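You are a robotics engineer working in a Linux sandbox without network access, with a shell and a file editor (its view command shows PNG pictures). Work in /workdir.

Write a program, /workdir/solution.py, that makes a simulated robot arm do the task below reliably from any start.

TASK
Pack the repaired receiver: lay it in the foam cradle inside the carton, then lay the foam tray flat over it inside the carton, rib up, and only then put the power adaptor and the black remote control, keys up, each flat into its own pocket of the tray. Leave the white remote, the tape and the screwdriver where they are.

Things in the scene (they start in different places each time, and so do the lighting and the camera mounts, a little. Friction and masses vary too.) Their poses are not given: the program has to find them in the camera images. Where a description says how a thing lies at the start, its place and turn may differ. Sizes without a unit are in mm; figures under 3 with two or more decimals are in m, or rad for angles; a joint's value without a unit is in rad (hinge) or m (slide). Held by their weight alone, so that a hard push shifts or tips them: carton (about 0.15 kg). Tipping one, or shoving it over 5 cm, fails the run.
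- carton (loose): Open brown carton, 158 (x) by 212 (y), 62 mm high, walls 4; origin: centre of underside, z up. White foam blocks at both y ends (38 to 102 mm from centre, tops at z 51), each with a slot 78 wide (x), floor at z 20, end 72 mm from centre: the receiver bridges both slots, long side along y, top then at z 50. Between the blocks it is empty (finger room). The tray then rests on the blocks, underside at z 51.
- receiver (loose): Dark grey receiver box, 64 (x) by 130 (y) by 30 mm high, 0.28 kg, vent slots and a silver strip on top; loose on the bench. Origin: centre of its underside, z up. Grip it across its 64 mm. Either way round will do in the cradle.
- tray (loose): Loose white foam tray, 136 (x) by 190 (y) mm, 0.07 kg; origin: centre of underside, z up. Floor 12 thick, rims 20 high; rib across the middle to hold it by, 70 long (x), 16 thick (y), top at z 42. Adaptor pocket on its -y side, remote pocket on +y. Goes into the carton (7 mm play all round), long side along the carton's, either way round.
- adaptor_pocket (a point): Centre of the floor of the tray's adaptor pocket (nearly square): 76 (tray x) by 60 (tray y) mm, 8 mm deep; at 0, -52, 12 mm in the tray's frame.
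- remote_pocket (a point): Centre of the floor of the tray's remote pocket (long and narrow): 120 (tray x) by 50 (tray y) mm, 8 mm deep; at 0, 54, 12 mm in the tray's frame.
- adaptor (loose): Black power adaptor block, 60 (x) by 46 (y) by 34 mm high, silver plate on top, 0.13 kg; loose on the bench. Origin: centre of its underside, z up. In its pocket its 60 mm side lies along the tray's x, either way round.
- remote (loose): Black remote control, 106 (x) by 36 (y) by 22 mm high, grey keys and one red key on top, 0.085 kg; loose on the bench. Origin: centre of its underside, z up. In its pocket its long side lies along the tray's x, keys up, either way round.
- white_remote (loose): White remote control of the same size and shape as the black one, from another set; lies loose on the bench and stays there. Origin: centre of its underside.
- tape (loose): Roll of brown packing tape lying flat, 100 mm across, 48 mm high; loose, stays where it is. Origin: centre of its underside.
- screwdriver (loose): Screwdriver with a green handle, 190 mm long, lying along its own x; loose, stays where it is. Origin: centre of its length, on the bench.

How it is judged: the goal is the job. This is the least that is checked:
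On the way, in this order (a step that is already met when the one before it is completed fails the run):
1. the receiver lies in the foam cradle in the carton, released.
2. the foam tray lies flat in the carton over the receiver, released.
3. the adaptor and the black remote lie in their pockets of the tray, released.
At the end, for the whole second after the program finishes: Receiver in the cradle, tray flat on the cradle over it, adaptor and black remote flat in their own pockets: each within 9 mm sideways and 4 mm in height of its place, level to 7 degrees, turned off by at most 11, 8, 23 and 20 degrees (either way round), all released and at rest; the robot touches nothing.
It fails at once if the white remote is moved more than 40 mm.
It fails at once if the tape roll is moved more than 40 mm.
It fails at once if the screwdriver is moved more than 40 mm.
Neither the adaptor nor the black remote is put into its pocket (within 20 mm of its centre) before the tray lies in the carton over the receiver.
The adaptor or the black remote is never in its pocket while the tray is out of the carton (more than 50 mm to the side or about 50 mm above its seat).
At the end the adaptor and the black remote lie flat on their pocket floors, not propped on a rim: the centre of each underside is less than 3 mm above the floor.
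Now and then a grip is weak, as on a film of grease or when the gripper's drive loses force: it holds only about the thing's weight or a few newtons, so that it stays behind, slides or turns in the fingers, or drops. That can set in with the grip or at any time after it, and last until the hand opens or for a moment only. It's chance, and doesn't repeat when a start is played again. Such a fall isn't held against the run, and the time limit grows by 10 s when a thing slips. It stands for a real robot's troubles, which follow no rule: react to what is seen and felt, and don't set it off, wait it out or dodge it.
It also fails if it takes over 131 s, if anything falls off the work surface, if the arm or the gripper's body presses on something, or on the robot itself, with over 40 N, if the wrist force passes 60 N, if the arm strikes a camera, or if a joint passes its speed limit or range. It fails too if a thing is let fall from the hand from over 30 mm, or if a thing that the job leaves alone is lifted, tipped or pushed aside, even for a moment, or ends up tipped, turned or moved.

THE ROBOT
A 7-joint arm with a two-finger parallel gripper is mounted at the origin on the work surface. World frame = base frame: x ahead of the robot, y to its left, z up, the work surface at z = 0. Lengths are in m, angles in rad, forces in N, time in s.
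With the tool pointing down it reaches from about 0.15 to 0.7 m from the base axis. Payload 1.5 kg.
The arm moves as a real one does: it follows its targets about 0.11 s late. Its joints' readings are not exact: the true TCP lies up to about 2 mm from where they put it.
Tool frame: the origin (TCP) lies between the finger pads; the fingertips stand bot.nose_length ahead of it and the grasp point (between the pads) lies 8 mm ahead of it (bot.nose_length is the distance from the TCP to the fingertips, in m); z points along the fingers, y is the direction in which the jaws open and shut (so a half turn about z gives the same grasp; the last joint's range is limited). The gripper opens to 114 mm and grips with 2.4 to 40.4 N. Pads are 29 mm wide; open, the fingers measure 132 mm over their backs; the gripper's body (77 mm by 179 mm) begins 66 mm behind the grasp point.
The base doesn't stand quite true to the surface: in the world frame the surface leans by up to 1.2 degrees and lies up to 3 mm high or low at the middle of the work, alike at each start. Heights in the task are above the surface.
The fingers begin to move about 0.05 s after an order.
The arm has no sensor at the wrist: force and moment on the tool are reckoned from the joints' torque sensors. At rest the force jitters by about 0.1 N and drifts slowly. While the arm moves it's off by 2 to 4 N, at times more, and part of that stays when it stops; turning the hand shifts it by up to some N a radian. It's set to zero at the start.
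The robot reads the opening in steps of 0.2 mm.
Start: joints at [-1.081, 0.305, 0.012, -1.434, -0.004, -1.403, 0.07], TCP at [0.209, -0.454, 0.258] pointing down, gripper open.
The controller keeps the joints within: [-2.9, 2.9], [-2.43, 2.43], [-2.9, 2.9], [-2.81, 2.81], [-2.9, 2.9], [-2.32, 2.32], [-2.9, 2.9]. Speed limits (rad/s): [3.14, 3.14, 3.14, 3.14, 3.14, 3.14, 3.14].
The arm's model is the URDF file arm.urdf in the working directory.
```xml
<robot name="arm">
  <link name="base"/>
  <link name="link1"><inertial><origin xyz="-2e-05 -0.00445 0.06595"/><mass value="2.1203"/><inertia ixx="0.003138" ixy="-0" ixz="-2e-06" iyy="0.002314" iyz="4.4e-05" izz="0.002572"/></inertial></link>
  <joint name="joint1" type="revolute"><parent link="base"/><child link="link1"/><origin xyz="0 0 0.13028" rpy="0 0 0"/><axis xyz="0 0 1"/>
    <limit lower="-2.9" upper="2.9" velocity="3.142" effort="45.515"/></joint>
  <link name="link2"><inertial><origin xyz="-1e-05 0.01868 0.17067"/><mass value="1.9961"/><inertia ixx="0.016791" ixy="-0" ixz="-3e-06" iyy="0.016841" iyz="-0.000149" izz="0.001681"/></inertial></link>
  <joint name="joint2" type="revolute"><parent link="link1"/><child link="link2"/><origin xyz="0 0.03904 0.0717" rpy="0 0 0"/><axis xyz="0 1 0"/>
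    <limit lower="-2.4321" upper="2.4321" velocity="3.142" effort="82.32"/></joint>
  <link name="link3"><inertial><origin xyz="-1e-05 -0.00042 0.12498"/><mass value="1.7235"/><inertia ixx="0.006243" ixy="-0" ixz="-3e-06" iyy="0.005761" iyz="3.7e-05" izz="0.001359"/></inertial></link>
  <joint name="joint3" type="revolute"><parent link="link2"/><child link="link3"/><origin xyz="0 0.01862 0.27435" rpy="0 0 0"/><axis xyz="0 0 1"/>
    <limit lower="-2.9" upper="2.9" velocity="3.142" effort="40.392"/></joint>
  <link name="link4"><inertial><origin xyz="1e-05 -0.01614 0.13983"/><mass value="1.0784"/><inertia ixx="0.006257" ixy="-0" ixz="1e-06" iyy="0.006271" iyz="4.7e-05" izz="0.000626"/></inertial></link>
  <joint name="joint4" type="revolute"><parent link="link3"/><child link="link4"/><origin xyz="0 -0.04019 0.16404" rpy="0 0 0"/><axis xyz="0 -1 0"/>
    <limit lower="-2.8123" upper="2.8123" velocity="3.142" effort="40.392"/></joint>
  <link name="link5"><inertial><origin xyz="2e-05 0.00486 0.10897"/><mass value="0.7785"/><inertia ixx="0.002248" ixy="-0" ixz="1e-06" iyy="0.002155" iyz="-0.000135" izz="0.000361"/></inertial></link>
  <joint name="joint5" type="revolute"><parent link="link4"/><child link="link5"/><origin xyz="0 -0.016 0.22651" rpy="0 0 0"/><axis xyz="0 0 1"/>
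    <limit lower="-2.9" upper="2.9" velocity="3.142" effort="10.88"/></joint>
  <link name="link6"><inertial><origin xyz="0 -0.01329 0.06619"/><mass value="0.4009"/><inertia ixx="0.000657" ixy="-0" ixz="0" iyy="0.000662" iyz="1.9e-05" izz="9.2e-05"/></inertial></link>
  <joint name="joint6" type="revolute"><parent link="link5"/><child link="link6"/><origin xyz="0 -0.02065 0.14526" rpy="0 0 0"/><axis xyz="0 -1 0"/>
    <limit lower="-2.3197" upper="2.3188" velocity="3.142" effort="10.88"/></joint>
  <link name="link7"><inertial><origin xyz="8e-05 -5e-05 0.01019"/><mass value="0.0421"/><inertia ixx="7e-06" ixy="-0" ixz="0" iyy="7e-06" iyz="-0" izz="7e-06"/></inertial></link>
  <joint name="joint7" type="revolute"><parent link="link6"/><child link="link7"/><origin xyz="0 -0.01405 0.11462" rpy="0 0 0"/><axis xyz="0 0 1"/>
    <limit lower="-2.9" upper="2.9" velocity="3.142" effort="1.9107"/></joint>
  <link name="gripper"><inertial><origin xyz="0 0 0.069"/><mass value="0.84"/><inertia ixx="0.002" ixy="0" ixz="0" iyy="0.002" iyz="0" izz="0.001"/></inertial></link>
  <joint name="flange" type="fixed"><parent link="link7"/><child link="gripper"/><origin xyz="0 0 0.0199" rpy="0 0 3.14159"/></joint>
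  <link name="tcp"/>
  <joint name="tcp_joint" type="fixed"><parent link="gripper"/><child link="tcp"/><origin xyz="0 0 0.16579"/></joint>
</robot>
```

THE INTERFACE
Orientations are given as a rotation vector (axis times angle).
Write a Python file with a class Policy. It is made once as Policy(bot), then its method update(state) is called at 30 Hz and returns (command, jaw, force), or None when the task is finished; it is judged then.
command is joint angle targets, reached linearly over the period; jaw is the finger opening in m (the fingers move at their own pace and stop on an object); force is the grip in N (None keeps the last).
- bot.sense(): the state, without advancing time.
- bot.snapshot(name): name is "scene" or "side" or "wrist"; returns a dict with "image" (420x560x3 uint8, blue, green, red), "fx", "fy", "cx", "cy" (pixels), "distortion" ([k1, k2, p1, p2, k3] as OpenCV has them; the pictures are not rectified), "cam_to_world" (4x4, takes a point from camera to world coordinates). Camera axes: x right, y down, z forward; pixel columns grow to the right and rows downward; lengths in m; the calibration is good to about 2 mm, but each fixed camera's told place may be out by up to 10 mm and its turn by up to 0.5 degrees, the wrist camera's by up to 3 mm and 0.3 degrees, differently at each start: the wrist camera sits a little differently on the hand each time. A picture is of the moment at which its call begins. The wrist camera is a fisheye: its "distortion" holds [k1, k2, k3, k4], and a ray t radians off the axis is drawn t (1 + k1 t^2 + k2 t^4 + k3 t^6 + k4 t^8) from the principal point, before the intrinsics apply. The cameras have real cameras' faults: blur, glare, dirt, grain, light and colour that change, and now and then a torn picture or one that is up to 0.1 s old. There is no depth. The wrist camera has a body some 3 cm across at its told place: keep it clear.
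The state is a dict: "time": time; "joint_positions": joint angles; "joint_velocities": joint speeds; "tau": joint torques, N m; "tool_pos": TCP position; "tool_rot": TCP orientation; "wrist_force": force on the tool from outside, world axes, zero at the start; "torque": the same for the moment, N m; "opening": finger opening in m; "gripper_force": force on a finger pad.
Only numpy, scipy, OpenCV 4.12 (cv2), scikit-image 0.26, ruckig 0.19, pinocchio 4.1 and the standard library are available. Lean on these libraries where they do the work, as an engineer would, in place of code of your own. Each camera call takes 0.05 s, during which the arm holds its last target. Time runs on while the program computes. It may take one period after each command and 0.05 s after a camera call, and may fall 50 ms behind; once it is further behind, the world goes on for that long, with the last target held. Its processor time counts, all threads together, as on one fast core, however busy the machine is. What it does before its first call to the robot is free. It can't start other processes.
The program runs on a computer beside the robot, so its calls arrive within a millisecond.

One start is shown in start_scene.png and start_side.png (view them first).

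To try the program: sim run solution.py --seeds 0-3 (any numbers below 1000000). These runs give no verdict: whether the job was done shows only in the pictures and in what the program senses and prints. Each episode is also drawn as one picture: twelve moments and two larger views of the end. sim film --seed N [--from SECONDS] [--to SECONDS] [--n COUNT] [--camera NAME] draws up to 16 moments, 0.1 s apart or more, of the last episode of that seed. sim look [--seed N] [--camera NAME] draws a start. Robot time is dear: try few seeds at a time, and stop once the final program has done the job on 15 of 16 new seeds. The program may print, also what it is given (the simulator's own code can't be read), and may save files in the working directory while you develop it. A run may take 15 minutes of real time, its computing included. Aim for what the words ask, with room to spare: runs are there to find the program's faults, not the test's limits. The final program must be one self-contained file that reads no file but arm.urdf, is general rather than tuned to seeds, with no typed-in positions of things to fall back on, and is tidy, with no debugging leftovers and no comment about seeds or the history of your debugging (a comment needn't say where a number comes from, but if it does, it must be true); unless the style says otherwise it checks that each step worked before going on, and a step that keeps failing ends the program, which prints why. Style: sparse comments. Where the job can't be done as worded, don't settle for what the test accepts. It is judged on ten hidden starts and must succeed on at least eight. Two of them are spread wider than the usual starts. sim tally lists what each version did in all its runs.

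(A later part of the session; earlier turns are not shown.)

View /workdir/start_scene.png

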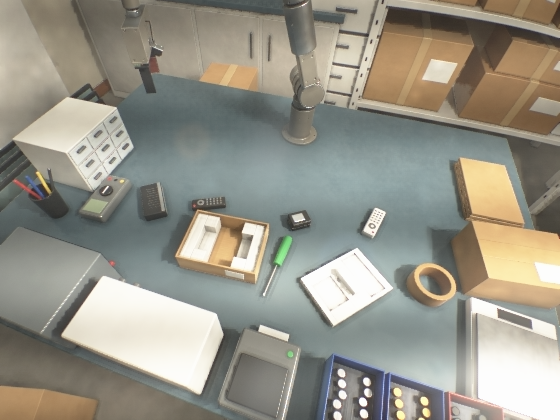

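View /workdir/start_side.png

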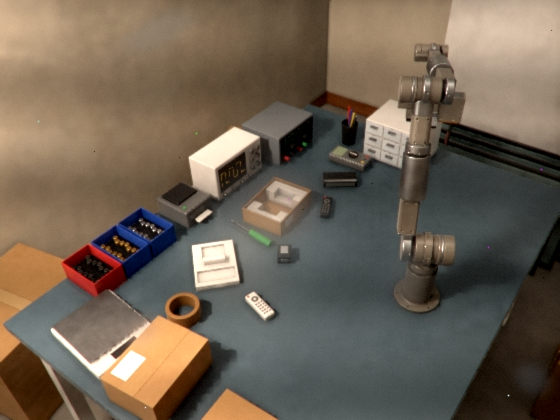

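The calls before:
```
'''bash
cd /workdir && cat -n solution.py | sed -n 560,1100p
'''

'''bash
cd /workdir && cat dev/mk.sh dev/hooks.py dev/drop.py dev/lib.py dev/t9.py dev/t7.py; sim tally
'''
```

```text
   560	        print(f"{self.state['time']:5.1f} s  {text}")
   561	
   562	    # Moving
   563	
   564	    def tool(self):
   565	        return frame(self.state["tool_pos"], self.state["tool_rot"])
   566	
   567	    def target(self):
   568	        return self.arm.pose(self.q)
   569	
   570	    def hand(self, opening):
   571	        return hand_points(opening, self.bot.nose_length)
   572	
   573	    def move(self, goal, speed=0.45, stop=lambda: False, bow=0.0):
   574	        """Returns False if stop() broke the move off."""
   575	        knots = self.arm.path(self.q, goal, bow)
   576	        if knots is None:
   577	            raise Failure(f"{goal[:3, 3].round(3)} is out of reach")
   578	        path = CubicSpline(np.linspace(0, 1, len(knots)), knots)
   579	        length = length_of(route(self.target(), goal, bow)) + 1e-4
   580	        swing = np.abs(path(path.x, 1)).max() + 1e-4
   581	        limits = InputParameter(1)
   582	        limits.current_position, limits.target_position = [0], [1]
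   583	        limits.max_velocity = [min(speed / length, 2.0 / swing, np.sqrt(1.2 / (bow + 1e-9)) / np.pi)]
   584	        limits.max_acceleration = [min(1.2 / length, 6.0 / swing)]
   585	        limits.max_jerk = [limits.max_acceleration[0] * 8]
   586	        timing = Trajectory(1)
   587	        Ruckig(1).calculate(limits, timing)
   588	        for t in np.arange(PERIOD, timing.duration + PERIOD, PERIOD):
   589	            self.q = path(timing.at_time(min(t, timing.duration))[0][0])
   590	            yield
   591	            if stop():
   592	                return False
   593	        return True
   594	
   595	    def feel_way(self, goal, speed, limit, stop=lambda: False):
   596	        """Move until the hand is pushed up by limit newtons. Returns whether it got there."""
   597	        start = self.state["wrist_force"][2]
   598	
   599	        def halt():
   600	            return self.state["wrist_force"][2] - start > limit or stop()
   601	
   602	        arrived = yield from self.move(goal, speed, halt)
   603	        for _ in range(4 if arrived else 0):
   604	            yield
   605	            if halt():
   606	                arrived = False
   607	                break
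   608	        if not arrived:
   609	            self.q = np.array(self.state["joint_positions"])
   610	        return arrived
   611	
   612	    def over(self, goal, points, *without):
   613	        """The pose above goal at which the points clear everything on the way there."""
   614	        floor = max(apply(p, s.points)[:, 2].max() for s, p in self.bodies(*without)) + 0.018
   615	        hang = min((points @ pose[2, :3]).min() for pose in route(self.target(), goal))
   616	        return raised(goal, max(floor - hang - goal[2, 3], 0))
   617	
   618	    def travel(self, goal, opening=OPEN):
   619	        """Take the empty hand to goal, over everything in between."""
   620	        top = self.over(goal, self.hand(OPEN))
   621	        rise = self.over(raised(goal, -1), self.hand(OPEN))[2, 3] - self.target()[2, 3]
   622	        if rise > 0.005:
   623	            yield from self.move(raised(self.target(), rise))
   624	        self.jaw = opening
   625	        yield from self.move(top)
   626	        if top[2, 3] > goal[2, 3] + 1e-4:
   627	            yield from self.move(goal, 0.25)
   628	
   629	    def settle(self):
   630	        for _ in range(15):
   631	            yield
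   632	            if np.abs(self.state["joint_positions"] - self.q).max() < 0.003:
   633	                break
   634	        for _ in range(4):
   635	            yield
   636	
   637	    def set_jaw(self, opening):
   638	        self.jaw = opening
   639	        history = []
   640	        while len(history) < 60 and (len(history) < 6 or np.ptp(history[-3:]) > 3e-4):
   641	            yield
   642	            history.append(self.state["opening"])
   643	
   644	    # Seeing
   645	
   646	    def picture(self, name):
   647	        return View(name, [self.bot.snapshot(name) for _ in range(3)], self.tool(), self.state["opening"])
   648	
   649	    def look(self):
   650	        yield from self.settle()
   651	        view = self.picture("wrist")
   652	        yield
   653	        return view
   654	
   655	    def bodies(self, *without):
   656	        return [(SHAPES[n], p) for n, p in self.poses.items() if n not in without]
   657	
   658	    def refine(self, name, pose, views, sigma, reach=0.008):
   659	        shape = SHAPES[name]
   660	        middle = frame(apply(pose, shape.centre))
   661	        own = inv(middle) @ pose
   662	        x, quality, count = fit(views, [shape], lambda x: ([middle @ frame(x[:3], x[3:]) @ own], self.mount),
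   663	                                np.repeat(sigma, (2, 1, 2, 1)), reach, self.bodies(name))
   664	        return middle @ frame(x[:3], x[3:]) @ own, quality[0] * min(count[0] / 30, 1)
   665	
   666	    def either_way(self, name, pose, views, sigma, reach=0.008):
   667	        return max((self.refine(name, pose @ turn(flip), views, sigma, reach) for flip in (0, np.pi)),
   668	                   key=lambda found: found[1])
   669	
   670	    def calibrate(self, views):
   671	        """Fit the bench plane, the wrist camera's mount and the things on the bench together."""
   672	        flat = [inv(self.bench) @ p for p in self.poses.values()]
   673	        flat = [frame((*p[:2, 3], 0), (0, 0, yaw_of(p))) for p in flat]
   674	
   675	        def bench(x):
   676	            return frame((0.5, 0, x[0]), (x[1], x[2], 0)) @ frame((-0.5, 0, 0))
   677	
   678	        def build(x):
   679	            poses = [bench(x) @ p @ frame((a, b, 0), (0, 0, c)) for p, (a, b, c) in zip(flat, x[9:].reshape(-1, 3))]
   680	            return poses, frame(x[3:6], x[6:9])
   681	
   682	        sigma = [0.003, 0.012, 0.012] + [0.002] * 3 + [0.007] * 3 + [0.01, 0.01, 0.1] * len(flat)
   683	        x, _, _ = fit(views, [SHAPES[n] for n in self.poses], build, sigma, rounds=3)
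   684	        poses, self.mount = build(x)
   685	        self.bench, self.poses = bench(x), dict(zip(self.poses, poses))
   686	
   687	    def align(self, view):
   688	        """Correct a fixed camera's pose on the things found so far."""
   689	        shapes, poses = zip(*self.bodies())
   690	        middle = frame(np.mean([p[:3, 3] for p in poses], 0))
   691	        tries = []
   692	        for shift in lattice((-0.012, 0, 0.012), (-0.012, 0, 0.012), [0]):
   693	            def error(x):
   694	                return middle @ frame(x[:3] + shift, x[3:]) @ inv(middle)
   695	            x, quality, count = fit([view], shapes, lambda x: ([error(x) @ p for p in poses], None),
   696	                                    [0.01] * 3 + [0.006] * 3, 0.012)
   697	            tries.append((quality @ count / (count.sum() + 1), error(x)))
   698	        view.told = inv(max(tries, key=lambda t: t[0])[1]) @ view.told
   699	
   700	    def plausible(self, name, pose, views):
   701	        """A bonus for the right shade; None for a light thing or a place already taken."""
   702	        centre = apply(pose, SHAPES[name].centre[None])
   703	        if centre[0, 2] < 0 or np.linalg.norm(centre) > REACH or any(
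   704	                s.touches(p, centre, 0.004) for s, p in self.bodies(name)):
   705	            return None
   706	        dark = darkness(views, self.mount, SHAPES[name], pose) if name in DARK else 0
   707	        return 0.2 * dark if dark > -0.2 else None
   708	
   709	    def find(self, name, views):
   710	        """Put the thing at its best place lying upright on the bench. Returns whether that is convincing."""
   711	        size = TRAY_SLAB if name == "tray" else SHAPES[name].size
   712	        found = []
   713	        for guess in outlines(views, self.mount, self.bench, size, BENCH, 40 if name in DARK else 10):
   714	            bonus = self.plausible(name, guess, views)
   715	            taken = any((np.abs(apply(inv(p), guess[:3, 3])[:2]) < s.size[:2] / 2).all() for s, p in self.bodies())
   716	            if bonus is not None and not taken and len(found) < 6:
   717	                pose, quality = self.either_way(name, guess, views, (0.01, 0.003, 0.005, 0.1))
   718	                found.append((quality + bonus, pose))
   719	        if not found:
   720	            raise Failure(f"the {name} is nowhere to be seen")
   721	        score, self.poses[name] = max(found, key=lambda f: f[0])
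   722	        return score > (0.58 if name in DARK else 0.25)
   723	
   724	    def survey(self):
   725	        views, fixed = [(yield from self.look())], []
   726	        for places in SURVEYS:
   727	            fixed += [self.picture("scene"), self.picture("side")]
   728	            for place in places:
   729	                yield from self.move(hand_pose(*place))
   730	                views.append((yield from self.look()))
   731	            unsure = self.locate_all(views, fixed)
   732	            if not unsure:
   733	                return
   734	            self.say(f"not sure of the {', '.join(unsure)}")
   735	
   736	    def locate_all(self, views, fixed):
   737	        """Find everything on the bench. Returns the names of the doubtful finds."""
   738	        self.poses = {}
   739	        unsure = [name for name in ("carton", "tray") if not self.find(name, views)]
   740	        self.calibrate(views)
   741	        for view in fixed:
   742	            self.align(view)
   743	        self.poses["tray"] = self.either_way("tray", self.poses["tray"], views + fixed, CLOSE)[0]
   744	        unsure += [name for name in DARK if not self.find(name, views + fixed)]
   745	        self.calibrate(views)
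   746	        self.clutter.update(views + fixed, self.mount, self.bench, self.bodies())
   747	        return unsure
   748	
   749	    def recheck(self, name, views, sigma=CLOSE, reach=0.008):
   750	        """Update a thing's pose and that of what lies in it. Returns how well it was seen there."""
   751	        old = self.poses[name]
   752	        new, quality = self.refine(name, old, views, sigma, reach)
   753	        trust = np.clip((quality - 0.3) / 0.25, 0, 1)
   754	        change = old @ pin.exp6(pin.log6(inv(old) @ new) * trust).homogeneous @ inv(old)
   755	        for other in {name, *(n for n in self.packed if name in ("carton", SEATS[n][0]))}:
   756	            self.poses[other] = change @ self.poses[other]
   757	        return quality
   758	
   759	    def find_fallen(self, name, views, near):
   760	        """The best pose for the thing near a place, any way up and on top of anything, and its score."""
   761	        shape = SHAPES[name]
   762	        area = (near[:2] - 0.2, near[:2] + 0.2)
   763	        loose = (0.01, 0.012, 0.2, 0.15)
   764	        tips = [(0, 0.35, 0), (0, -0.35, 0), (0.35, 0, 0), (-0.35, 0, 0)]
   765	        flips = [(0, 0, 0)] if name == "tray" else [(0, 0, 0), (np.pi, 0, 0)]
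   766	        found = []
   767	
   768	        def best(count):
   769	            return sorted(found, key=lambda f: -f[0])[:count]
   770	
   771	        def turned(pose, rotvec):
   772	            return pose @ frame(shape.centre, rotvec) @ frame(-shape.centre)
   773	
   774	        def scored(guess, sigma=loose, reach=0.012):
   775	            pose, quality = self.either_way(name, guess, views, sigma, reach)
   776	            bonus = self.plausible(name, pose, views)
   777	            if bonus is None:
   778	                return -1, pose
   779	            if name in DARK:
   780	                bonus += 0.15 * marking(views, self.mount, shape, pose)
   781	            return quality + bonus - 0.015 * tilt_of(pose), pose
   782	
   783	        for face in FACES[:1] if name == "tray" else FACES[::2]:
   784	            lying, size = shape.lying(face)
   785	            for level in (0, 0.022, 0.045, 0.067) if size[2] < 0.07 else (0,):
   786	                top = TRAY_SLAB if name == "tray" else size
   787	                guesses = [g @ lying for g in outlines(views, self.mount, raised(self.bench, level), top, area, 12)]
   788	                found += map(scored, [g for g in guesses if self.plausible(name, g, views) is not None][:2])
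   789	        for _ in range(2):
   790	            for _, pose in best(1):
   791	                found += [scored(turned(pose, r)) for r in tips + flips[1:]]
   792	        flat = [self.seat(name)]
   793	        for _, pose in best(2):
   794	            own = inv(self.bench) @ pose
   795	            face = max(FACES, key=lambda f: f[2, :3] @ own[2, :3])
   796	            lying, size = shape.lying(face)
   797	            x, y, z = apply(own, shape.centre) - (0, 0, size[2] / 2)
   798	            level = self.bench @ frame((x, y, z * (z > 0.008)), (0, 0, yaw_of(own @ inv(face)))) @ lying
   799	            flat += [turned(level, r) for r in flips]
   800	        found += [(score + 0.07, pose) for score, pose in (scored(g, CLOSE, 0.008) for g in flat)]
   801	        return best(1)[0]
   802	
   803	    def search(self, name):
   804	        near = self.poses.pop(name)[:3, 3]
   805	        self.undisturbed = False
   806	        radius, bearing = np.clip(np.hypot(*near[:2]), 0.3, 0.6), np.arctan2(near[1], near[0])
   807	        side = 1 if cylindrical(self.target())[3] > 0 else -1
   808	        views = []
   809	        for sweep in (0, 1):
   810	            places = [(radius, bearing - side * s * 0.04, 0.19, side * s * 1.2) for s in (1, 0, -1)]
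   811	            if sweep:
   812	                places = [(radius - 0.08, bearing + side * s * 0.2, 0.25, side * s * 0.5) for s in (-1, 1)]
   813	            for place in places:
   814	                yield from self.travel(hand_pose(*place))
   815	                views.append((yield from self.look()))
   816	            self.recheck("carton", views, (0.012, 0.001, 0.003, 0.1), 0.016)
   817	            if "tray" in self.packed:
   818	                self.recheck("tray", views)
   819	            score, pose = self.find_fallen(name, views, near)
   820	            if score > (0.6 if name in DARK else 0.4) - 0.15 * sweep:
   821	                self.poses[name] = pose
   822	                self.clutter.update(views, self.mount, self.bench, self.bodies())
   823	                return
   824	        raise Failure(f"the {name} can't be found again")
   825	
   826	    def shifted_grasp(self, name, view):
   827	        """The grasp as the view shows it if the thing has clearly slipped in the fingers, else None."""
   828	        def attempt(start, sigma):
   829	            def pose(x):
   830	                return frame(x[:3] + start[:3], x[3:] + start[3:]) @ inv(self.grasp)
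   831	            x, quality, count = fit([view], [SHAPES[name]], lambda x: ([view.tool @ pose(x)], self.mount), sigma)
   832	            return quality[0] * min(count[0] / 30, 1), inv(pose(x))
   833	
   834	        steady, _ = attempt(np.zeros(6), (0.0015, 0.0015, 0.0015, 0.01, 0.015, 0.02))
   835	        starts = lattice([0], [0], (0.002, 0.01), [0], (-0.5, -0.22, 0, 0.22, 0.5), [0])
   836	        quality, seen = max((attempt(s, (0.003, 0.0015, 0.005, 0.01, 0.1, 0.02)) for s in starts), key=lambda a: a[0])
   837	        slip = inv(seen) @ self.grasp
   838	        clear = abs(slip[0, 3]) > 0.005 or slip[2, 3] > 0.007 or tilt_of(slip) > 0.19
   839	        return seen if clear and quality > max(steady + 0.07, 0.5) else None
   840	
   841	    # Planning
   842	
   843	    def seat(self, name):
   844	        base, offset = SEATS[name]
   845	        return self.poses[base] @ frame(offset)
   846	
   847	    def seated(self, name):
   848	        off = inv(self.seat(name)) @ self.poses[name]
   849	        corners = np.abs(off[:2, 3]) + SHAPES[name].size[1::-1] / 2 * abs(np.sin(yaw_of(off)))
   850	        return max(*corners, np.hypot(*off[:2, 3])) < 0.007 and abs(off[2, 3]) < 0.004 and tilt_of(off) < 0.085
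   851	
   852	    def collides(self, name, points):
   853	        return (apply(inv(self.bench), points)[:, 2].min() < MARGIN
   854	                or any(s.touches(p, points, MARGIN) for s, p in self.bodies(name)))
   855	
   856	    def plan(self, name, goals):
   857	        """The cheapest (grasp, goal, width) that keeps the hand clear at both ends, or None."""
   858	        start, now = self.poses[name], cylindrical(self.target())[3]
   859	        options = []
   860	        for width, offset, grasp, depths in grasps(name, self.bot.nose_length):
   861	            if tilt_of(start @ grasp @ DOWN) > 1.1:
   862	                continue
   863	            a = cylindrical(start @ grasp)
   864	            for extra, goal in goals:
   865	                if tilt_of(goal @ grasp @ DOWN) < 1.1:
   866	                    b = cylindrical(goal @ grasp)
   867	                    cost = (extra + 6 * (np.hypot(*a[4:]) ** 1.5 + 1.3 * np.hypot(*b[4:]) ** 1.5) + 9 * offset
   868	                            + 20 * width + 0.15 * abs(a[3] - now) + 0.3 * abs(b[3] - a[3])
   869	                            + 5 * max(abs(a[3]) - 2.4, abs(b[3]) - 2.4, 0))
   870	                    options.append((cost, width, grasp, depths, goal))
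   871	        best, cheapest = None, np.inf
   872	        for cost, width, aim, depths, goal in sorted(options, key=lambda o: o[0]):
   873	            if cost >= cheapest:
   874	                break
   875	            wide, narrow = self.hand(min(width + 0.014, OPEN)), self.hand(min(width + 0.01, OPEN))
   876	            for depth, on in depths:
   877	                grasp = backed(aim, -depth)
   878	                there = apply(start @ grasp, wide)
   879	                if (self.collides(name, there) or self.collides(name, apply(goal @ grasp, narrow))
   880	                        or SHAPES[name].touches(start, there, MARGIN)):
   881	                    continue
   882	                low, high = (self.clutter.hits(there[there[:, 2] < z], 0.004) for z in (0.05, 0.18))
   883	                cost += 10 / on + 0.4 * min(low, 8) + 0.1 * min(high, 8)
   884	                if cost < cheapest and self.reachable(start @ grasp, goal @ grasp):
   885	                    best, cheapest = (grasp, goal, width), cost
   886	                break
   887	        return best
   888	
   889	    def reachable(self, pick, place):
   890	        q = self.q
   891	        for pose in (raised(backed(pick, 0.05), 0.06), pick, raised(pick, 0.1), raised(place, 0.07), place):
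   892	            knots = self.arm.path(q, pose)
   893	            if knots is None:
   894	                return False
   895	            q = knots[-1]
   896	        return True
   897	
   898	    def choose(self, name):
   899	        """A plan straight to the seat, or else to a free spot with the thing nearer to upright."""
   900	        plan = self.plan(name, [(0, self.seat(name) @ turn(flip)) for flip in (0, np.pi)])
   901	        if plan:
   902	            return plan, True
   903	        spot = self.bench @ frame((*self.clutter.free_spot(self.bodies(name), self.poses[name][:3, 3]), 0))
   904	        goals = []
   905	        for face in FACES[:1] if name == "tray" else FACES:
   906	            lying, size = SHAPES[name].lying(face)
   907	            goals += [(8 * tilt_of(face) + 30 * size[2], spot @ turn(yaw) @ lying) for yaw in np.arange(6) * np.pi / 3]
   908	        plan = self.plan(name, goals)
   909	        if not plan:
   910	            raise Failure(f"the {name} lies where the hand can't take it")
   911	        return plan, False
   912	
   913	    def detour(self, goal, load):
   914	        """How far to bow a carry so that it passes over as few other things as possible."""
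   915	        def cost(bow):
   916	            poses = route(self.target(), goal, bow)
   917	            if min(np.hypot(*p[:2, 3]) for p in poses) < 0.25 or self.arm.path(self.q, goal, bow) is None:
   918	                return np.inf
   919	            above = np.mean([self.clutter.hits(apply(p, load), 0.025) for p in poses]) / len(load)
   920	            return length_of(poses) * (1 + 12 * above)
   921	
   922	        return min(np.arange(0, 0.26, 0.05), key=cost)
   923	
   924	    def landing(self, shape, goal):
   925	        """The tool pose that sets the held thing on goal, leaning no further than the arm can."""
   926	        full = cylindrical(goal @ self.grasp)
   927	        for share in (1, 0.5, 0):
   928	            pose = hand_pose(*full[:4], *full[4:] * share)
   929	            held = pose @ inv(self.grasp)
   930	            pose[:2, 3] += (apply(goal, shape.centre) - apply(held, shape.centre))[:2]
   931	            pose[2, 3] += apply(goal, shape.points)[:, 2].min() - apply(held, shape.points)[:, 2].min()
   932	            if self.arm.path(self.q, pose) is not None:
   933	                break
   934	        return pose
   935	
   936	    # The job
   937	
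   938	    def weak(self):
   939	        return self.state["gripper_force"] < 0.75 * GRIP
   940	
   941	    def lost(self):
   942	        return self.state["opening"] < self.width - 0.003
   943	
   944	    def check_held(self, name):
   945	        self.poses[name] = self.tool() @ inv(self.grasp)
   946	        if self.lost():
   947	            self.jaw = min(self.width + 0.01, OPEN)
   948	            raise Mishap("fell from the hand")
   949	
   950	    def let_go(self, opening):
   951	        yield from self.set_jaw(min(opening, OPEN))
   952	        yield from self.move(backed(self.target(), 0.035), 0.15)
   953	
   954	    def pick(self, name, enough):
   955	        """Grip the thing if a close look confirms it well enough."""
   956	        yield from self.travel(backed(self.poses[name] @ self.grasp, 0.05), min(self.width + 0.014, OPEN))
   957	        if self.recheck(name, [(yield from self.look())]) < enough:
   958	            raise Mishap("is not where it was")
   959	        hold = self.poses[name] @ self.grasp
   960	        if np.linalg.norm(backed(hold, 0.05)[:3, 3] - self.target()[:3, 3]) > 0.002:
   961	            yield from self.move(backed(hold, 0.045))
   962	        if not (yield from self.feel_way(hold, 0.06, 7)):
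   963	            yield from self.move(backed(self.target(), 0.04), 0.15)
   964	            raise Mishap("could not be reached: the fingers met something")
   965	        yield from self.set_jaw(0)
   966	        if abs(self.state["opening"] - self.width) > 0.004:
   967	            yield from self.let_go(max(self.width, self.state["opening"]) + 0.01)
   968	            raise Mishap("was not gripped squarely")
   969	
   970	    def lift(self, name, height):
   971	        """Raise the hand to height, or put the thing back if the grip fails on the way."""
   972	        hold = self.target()
   973	        firm = yield from self.move(raised(hold, 0.015), 0.08, self.weak)
   974	        if firm and self.regrips < 3:
   975	            firm = self.shifted_grasp(name, (yield from self.look())) is None
   976	        if firm and (yield from self.move(raised(hold, max(height - hold[2, 3], 0.02)), 0.2, self.weak)):
   977	            return
   978	        if not self.lost():
   979	            yield from self.feel_way(raised(hold, 0.002), 0.1, 6, self.lost)
   980	        fell = self.lost() and self.tool()[2, 3] > hold[2, 3] + 0.02
   981	        self.regrips += 1
   982	        yield from self.let_go(self.width + 0.014)
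   983	        raise Mishap("was not held firmly on lifting", fell)
   984	
   985	    def set_down(self, name, goal, base):
   986	        """Lower the thing onto goal, which moves with base if a last look corrects that."""
   987	        top, slack = self.target(), 0.003
   988	        for last in (False, True):
   989	            view = yield from self.look()
   990	            shifted = self.shifted_grasp(name, view)
   991	            if shifted is not None:
   992	                self.say(f"the {name} has shifted in the fingers")
   993	                self.grasp, slack = shifted, 0.012
   994	            self.check_held(name)
   995	            if base:
   996	                before = self.poses[base]
   997	                self.recheck(base, [view], reach=0.005)
   998	                goal = self.poses[base] @ inv(before) @ goal
   999	            place = self.landing(SHAPES[name], goal)
  1000	            if np.linalg.norm(place[:2, 3] - top[:2, 3]) > 0.002 or tilt_of(inv(top) @ place) > 0.02:
  1001	                top = raised(place, max(top[2, 3] - place[2, 3], 0.03))
  1002	                yield from self.move(top, 0.15, self.lost)
  1003	            if (yield from self.feel_way(raised(place, 0.006), 0.055, 7, self.lost)):
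  1004	                yield from self.feel_way(raised(place, -slack), 0.012, 4, self.lost)
  1005	            self.check_held(name)
  1006	            early = self.tool()[2, 3] - place[2, 3]
  1007	            if early < 0.0065 or last:
  1008	                break
  1009	            self.say(f"the {name} touched down {early / MM:.0f} mm early")
  1010	            yield from self.move(top, 0.1, self.lost)
  1011	        self.poses[name] = goal
  1012	        yield from self.let_go(self.width + 0.01)
  1013	        if early > 0.004:
  1014	            raise Mishap("did not go down all the way")
  1015	
  1016	    def transfer(self, name, enough):
  1017	        (self.grasp, goal, self.width), to_seat = self.choose(name)
  1018	        yield from self.pick(name, enough)
  1019	        load = apply(inv(self.grasp), SHAPES[name].points)
  1020	        top = self.over(raised(goal @ self.grasp, 0.03), np.vstack([self.hand(self.width), load]), name)
  1021	        yield from self.lift(name, top[2, 3])
  1022	        yield from self.move(top, 0.3, self.lost, self.detour(top, load))
  1023	        self.check_held(name)
  1024	        # A held tray hides the carton.
  1025	        yield from self.set_down(name, goal, SEATS[name][0] if to_seat and name != "tray" else None)
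  1026	
  1027	    def inspect(self, name):
  1028	        """Look at the thing from above. Returns whether it is where it is thought to be."""
  1029	        pose = self.poses[name]
  1030	        radius, bearing = min(np.hypot(*pose[:2, 3]), 0.68), np.arctan2(pose[1, 3], pose[0, 3])
  1031	        twist = np.clip(cylindrical(self.target())[3], -2.6, 2.6)
  1032	        yield from self.travel(hand_pose(radius, bearing, max(pose[2, 3], 0.03) + 0.11, twist))
  1033	        views = [(yield from self.look())]
  1034	        if np.linalg.norm(pose[:3, 3] - self.seat(name)[:3, 3]) < 0.03:
  1035	            self.recheck(SEATS[name][0], views)
  1036	        quality = self.recheck(name, views)
  1037	        if name == "tray":
  1038	            flipped, other = self.refine(name, self.poses[name] @ turn(np.pi), views, CLOSE)
  1039	            if other > quality + 0.03:
  1040	                self.poses[name], quality = flipped, other
  1041	        return quality > 0.5
  1042	
  1043	    def pack(self, name):
  1044	        self.regrips, enough = 0, 0.3 if self.undisturbed else 0.5
  1045	        for _ in range(7):
  1046	            try:
  1047	                yield from self.transfer(name, enough)
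  1048	                astray = False
  1049	            except Mishap as mishap:
  1050	                self.say(f"the {name} {mishap.args[0]}")
  1051	                astray = mishap.astray
  1052	            if astray or not (yield from self.inspect(name)):
  1053	                yield from self.search(name)
  1054	                enough = min(enough - 0.1, 0.3)
  1055	            if self.seated(name):
  1056	                self.packed.append(name)
  1057	                self.say(f"the {name} is in place")
  1058	                return
  1059	        raise Failure(f"the {name} could not be put in place in seven tries")
  1060	
  1061	    def run(self):
  1062	        yield from self.survey()
  1063	        for name in SEATS:
  1064	            yield from self.pack(name)
  1065	        if not (yield from self.inspect("adaptor")):
  1066	            yield from self.search("adaptor")
  1067	        if not self.seated("adaptor"):
  1068	            self.packed.remove("adaptor")
  1069	            yield from self.pack("adaptor")
  1070	        self.say("done")
```

```text
cd /workdir; cat solution.py dev/hooks.py > dev/run.py; (cat dev/run.py; echo SALT=1; cat dev/drop.py) > dev/rundrop.py

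import pickle as _pk
np.set_printoptions(suppress=True,linewidth=200)
_P=Policy
class Policy(_P):
    def __init__(s,bot):
        s._v=[];s._log=[];s._txt=[];super().__init__(bot)
        s._k=int(bot.snapshot('scene')['cam_to_world'][0,3]*1e6)
    def say(s,t):
        s._txt.append((s.state['time'],t));super().say(t)
    def note(s,what,name,old,new,q):
        d=inv(old)@new
        if abs(yaw_of(d))>2 and d[2,2]>0: d=d@turn(np.pi)
        s.say(f"      {what} {name} {(d[:3,3]*1e3).round(1)} {np.degrees(cv2.Rodrigues(d[:3,:3])[0].ravel()).round(1)} q={q:.2f}")
    def recheck(s,n,*a,**k):
        o=s.poses[n];q=super().recheck(n,*a,**k);s.note('recheck',n,o,s.poses[n],q);return q
    def find_fallen(s,n,*a):
        q,p=super().find_fallen(n,*a);s.note('search',n,s.seat(n),p,q);return q,p
    def seated(s,n):
        r=super().seated(n)
        if r: s.note('RESULT',n,s.seat(n),s.poses[n],0)
        return r
    def shifted_grasp(s,n,v):
        g=super().shifted_grasp(n,v)
        if g is not None: s.note('SHIFT',n,g,s.grasp,0)
        return g
    def choose(s,n):
        (g,goal,w),d=r=super().choose(n)
        if tilt_of(g@DOWN)>.1 or not d or np.abs(g[:2,3]).max()>1e-3 or w>.1: s.say(f"      plan {n} seat={d} w={w:.3f} {(g[:3,3]*1e3).round()} tilt={tilt_of(g@DOWN):.2f}")
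        return r
    def look(s):
        v=yield from super().look()
        s._v.append(dict(t=s.state['time'],image=v.image.clip(0,255).astype(np.uint8),told=v.told,tool=v.tool,K=v.K,opening=s.state['opening'],poses=dict(s.poses),mount=s.mount,bench=s.bench))
        return v
    def update(s,st):
        try: r=super().update(st)
        except Exception:
            import traceback;traceback.print_exc();print(traceback.format_exc());r=None
        s._log.append((st,s.q,s.jaw))
        if r is None or st['time']>129:
            _pk.dump((s._v,s._log,s._txt),open(f'data/r_{s._k}.pkl','wb'))
        if r is None: print('KEY',s._k)
        return r

_P2=Policy
class Policy(_P2):
    """Development only: opens the jaws for a moment during some carries."""
    def __init__(s,bot):
        super().__init__(bot);s._r=np.random.default_rng(s._k+SALT);s._n=None;s._t=None
        s._todo={n:s._r.uniform(.1,1.05) for n in s._r.choice(list(SEATS),2,replace=False)}
    def transfer(s,name,c):
        s._n=name;s._from=s.poses[name][:2,3].copy();s._to=s.seat(name)[:2,3]
        yield from super().transfer(name,c)
    def update(s,st):
        r=super().update(st)
        if r is None: return r
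        if s._n in s._todo and s.jaw==0 and st['gripper_force']>10:
            u=1-np.linalg.norm(st['tool_pos'][:2]-s._to)/np.linalg.norm(s._from-s._to)
            if u>min(s._todo[s._n],.97):
                s.say(f'*** DROP {s._n} at {u:.2f}');del s._todo[s._n];s._t=st['time'];s._w=st['opening'];s._d=s._r.choice([.2,.2,.05]);s.say(f'*** pulse {s._d}')
        if s._t and st['time']<s._t+s._d: return r[0],s._w+.004,r[2]
        return r
import sys,pickle,glob,time;sys.path.insert(0,'/workdir')
from solution import *
np.set_printoptions(precision=4,suppress=True,linewidth=200)
def mkview(d):
    v=View.__new__(View);v.wrist=True;v.told=d['told'];v.tool=d['tool'];v.hand=hand_shape(d['opening']);v.K=d['K'];v.image=d['image'].astype(np.float32)
    v.smooth=cv2.GaussianBlur(v.image,(0,0),.6);v.size=np.array([560,BODY_ROW]);v.d=d;return v
def load(k):
    a,log,txt=pickle.load(open(f'/workdir/data/r_{k}.pkl','rb'));return [mkview(d) for d in a],log,txt
def draw(v,mount,bodies,k=2):
    im=cv2.resize(v.image.clip(0,255).astype(np.uint8),None,fx=k,fy=k,interpolation=cv2.INTER_CUBIC);cam=v.pose(mount)
    for s,p in bodies:
        P=apply(p,s.points);P=P[v.sees(cam,P,bodies)]
        for u in v.project(cam,P): cv2.circle(im,tuple(((u*k+(k-1)/2)*16).astype(int).tolist()),12,(0,0,255),-1,cv2.LINE_AA,4)
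    return im
def sheet(ims,n,f='m.png'):
    ims=list(ims)
    while len(ims)%n: ims.append(ims[0]*0)
    cv2.imwrite('/workdir/'+f,np.vstack([np.hstack(ims[i:i+n]) for i in range(0,len(ims),n)]))
def raw(v):
    im=v.image.astype(np.uint8).copy();cv2.putText(im,'%.1f'%v.d['t'],(5,410),0,.8,(0,255,255),2);return im
from lib import *
import os,re;os.chdir('/workdir')
class B: nose_length=.019
V,log,txt=load(926867);P=Policy(B)
for ids,n,near in(((11,12,13),'receiver',(.63,.29,0)),((22,23,24),'receiver',(.38,-.03,0)),((37,38,39),'adaptor',(.326,.38,0))):
    v=V[ids[0]];P.mount=v.d['mount'];P.bench=v.d['bench'];P.poses=dict(v.d['poses']);t=time.process_time()
    sc,p=P.find_fallen(n,[V[i] for i in ids],np.array(near));print(n,sc,p[:3,3],p[2,:3],marking([V[i] for i in ids],P.mount,SHAPES[n],p),time.process_time()-t)
from lib import *
import os;os.chdir('/workdir')
from multiprocessing import Pool
class B: nose_length=.019
def go(f):
    V=[View(*o) for o in pickle.load(open(f,'rb'))]
    P=Policy(B);P.state={'time':0};t=time.process_time();P.locate_all(V[2:],V[:2]);o=f'{f} {time.process_time()-t:.1f} '
    o+=str([round(P.refine('tray',P.poses['tray']@turn(a),V,CLOSE)[1],2) for a in(0,np.pi)])
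    P.q=np.array([-1.0799,  0.3094,  0.0145, -1.4387,  0.0007, -1.3999,  0.0697]);P.q=P.arm.path(P.q,hand_pose(*SURVEY[-1]))[-1]
    im=np.dstack([255-P.clutter.covered*255]*3).astype(np.uint8);im[P.clutter.footprints(P.bodies())]=(200,200,100);im=cv2.resize(im,None,fx=1.6,fy=1.6)
    for n in SEATS:
        (g,goal,w),d=P.choose(n);h=apply(P.poses[n]@g,P.hand(w+.014))
        P.q=P.arm.path(P.q,raised(P.poses[n]@g,.09))[-1];top=raised(goal@g,.05);b=P.detour(top,apply(inv(g),SHAPES[n].points))
        cv2.polylines(im,[np.int32(P.clutter.cells(np.array([p[:3,3] for p in route(P.target(),top,b)]))*1.6)],False,(0,0,255))
        o+=f' | {w:.3f} {(g[:2,3]*1e3).round()} h{P.clutter.hits(h[h[:,2]<.05],.004)} b{b:.2f}'
        P.poses[n]=goal
    return o,im
with Pool(4) as p: R=p.map(go,sorted(glob.glob('data/s_*')))
for o,_ in R: print(o)
sheet([r[1] for r in R],7)
version 1, dev/p0.py: 2 runs, on seeds 0-1; peak wrist force 1 N, highest fall 0 mm, largest shift of a thing to be left alone 0 mm
version 2, dev/p1.py: 4 runs, on seeds 0-3; peak wrist force 2 N, highest fall 0 mm, largest shift of a thing to be left alone 0 mm
version 3, dev/run.py: 2 runs, on seeds 0-1; peak wrist force 4 N, highest fall 0 mm, largest shift of a thing to be left alone 0 mm
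version 4, dev/surv.py: 14 runs, on seeds 0-13; peak wrist force 2 N, highest fall 0 mm, largest shift of a thing to be left alone 0 mm
version 5, dev/run.py: 4 runs, on seeds 0-3; peak wrist force 7 N, highest fall 7 mm, largest shift of a thing to be left alone 0 mm
version 6, dev/rundrop.py: 4 runs, on seeds 4-7; peak wrist force 11 N, highest fall 89 mm, largest shift of a thing to be left alone 141 mm
version 7, dev/run.py: 8 runs, on seeds 0,8-14; peak wrist force 5 N, highest fall 0 mm, largest shift of a thing to be left alone 0 mm
version 8, dev/rundrop.py: 8 runs, on seeds 15-22; peak wrist force 15 N, highest fall 71 mm, largest shift of a thing to be left alone 53 mm
The program as it stands hasn't run.
```

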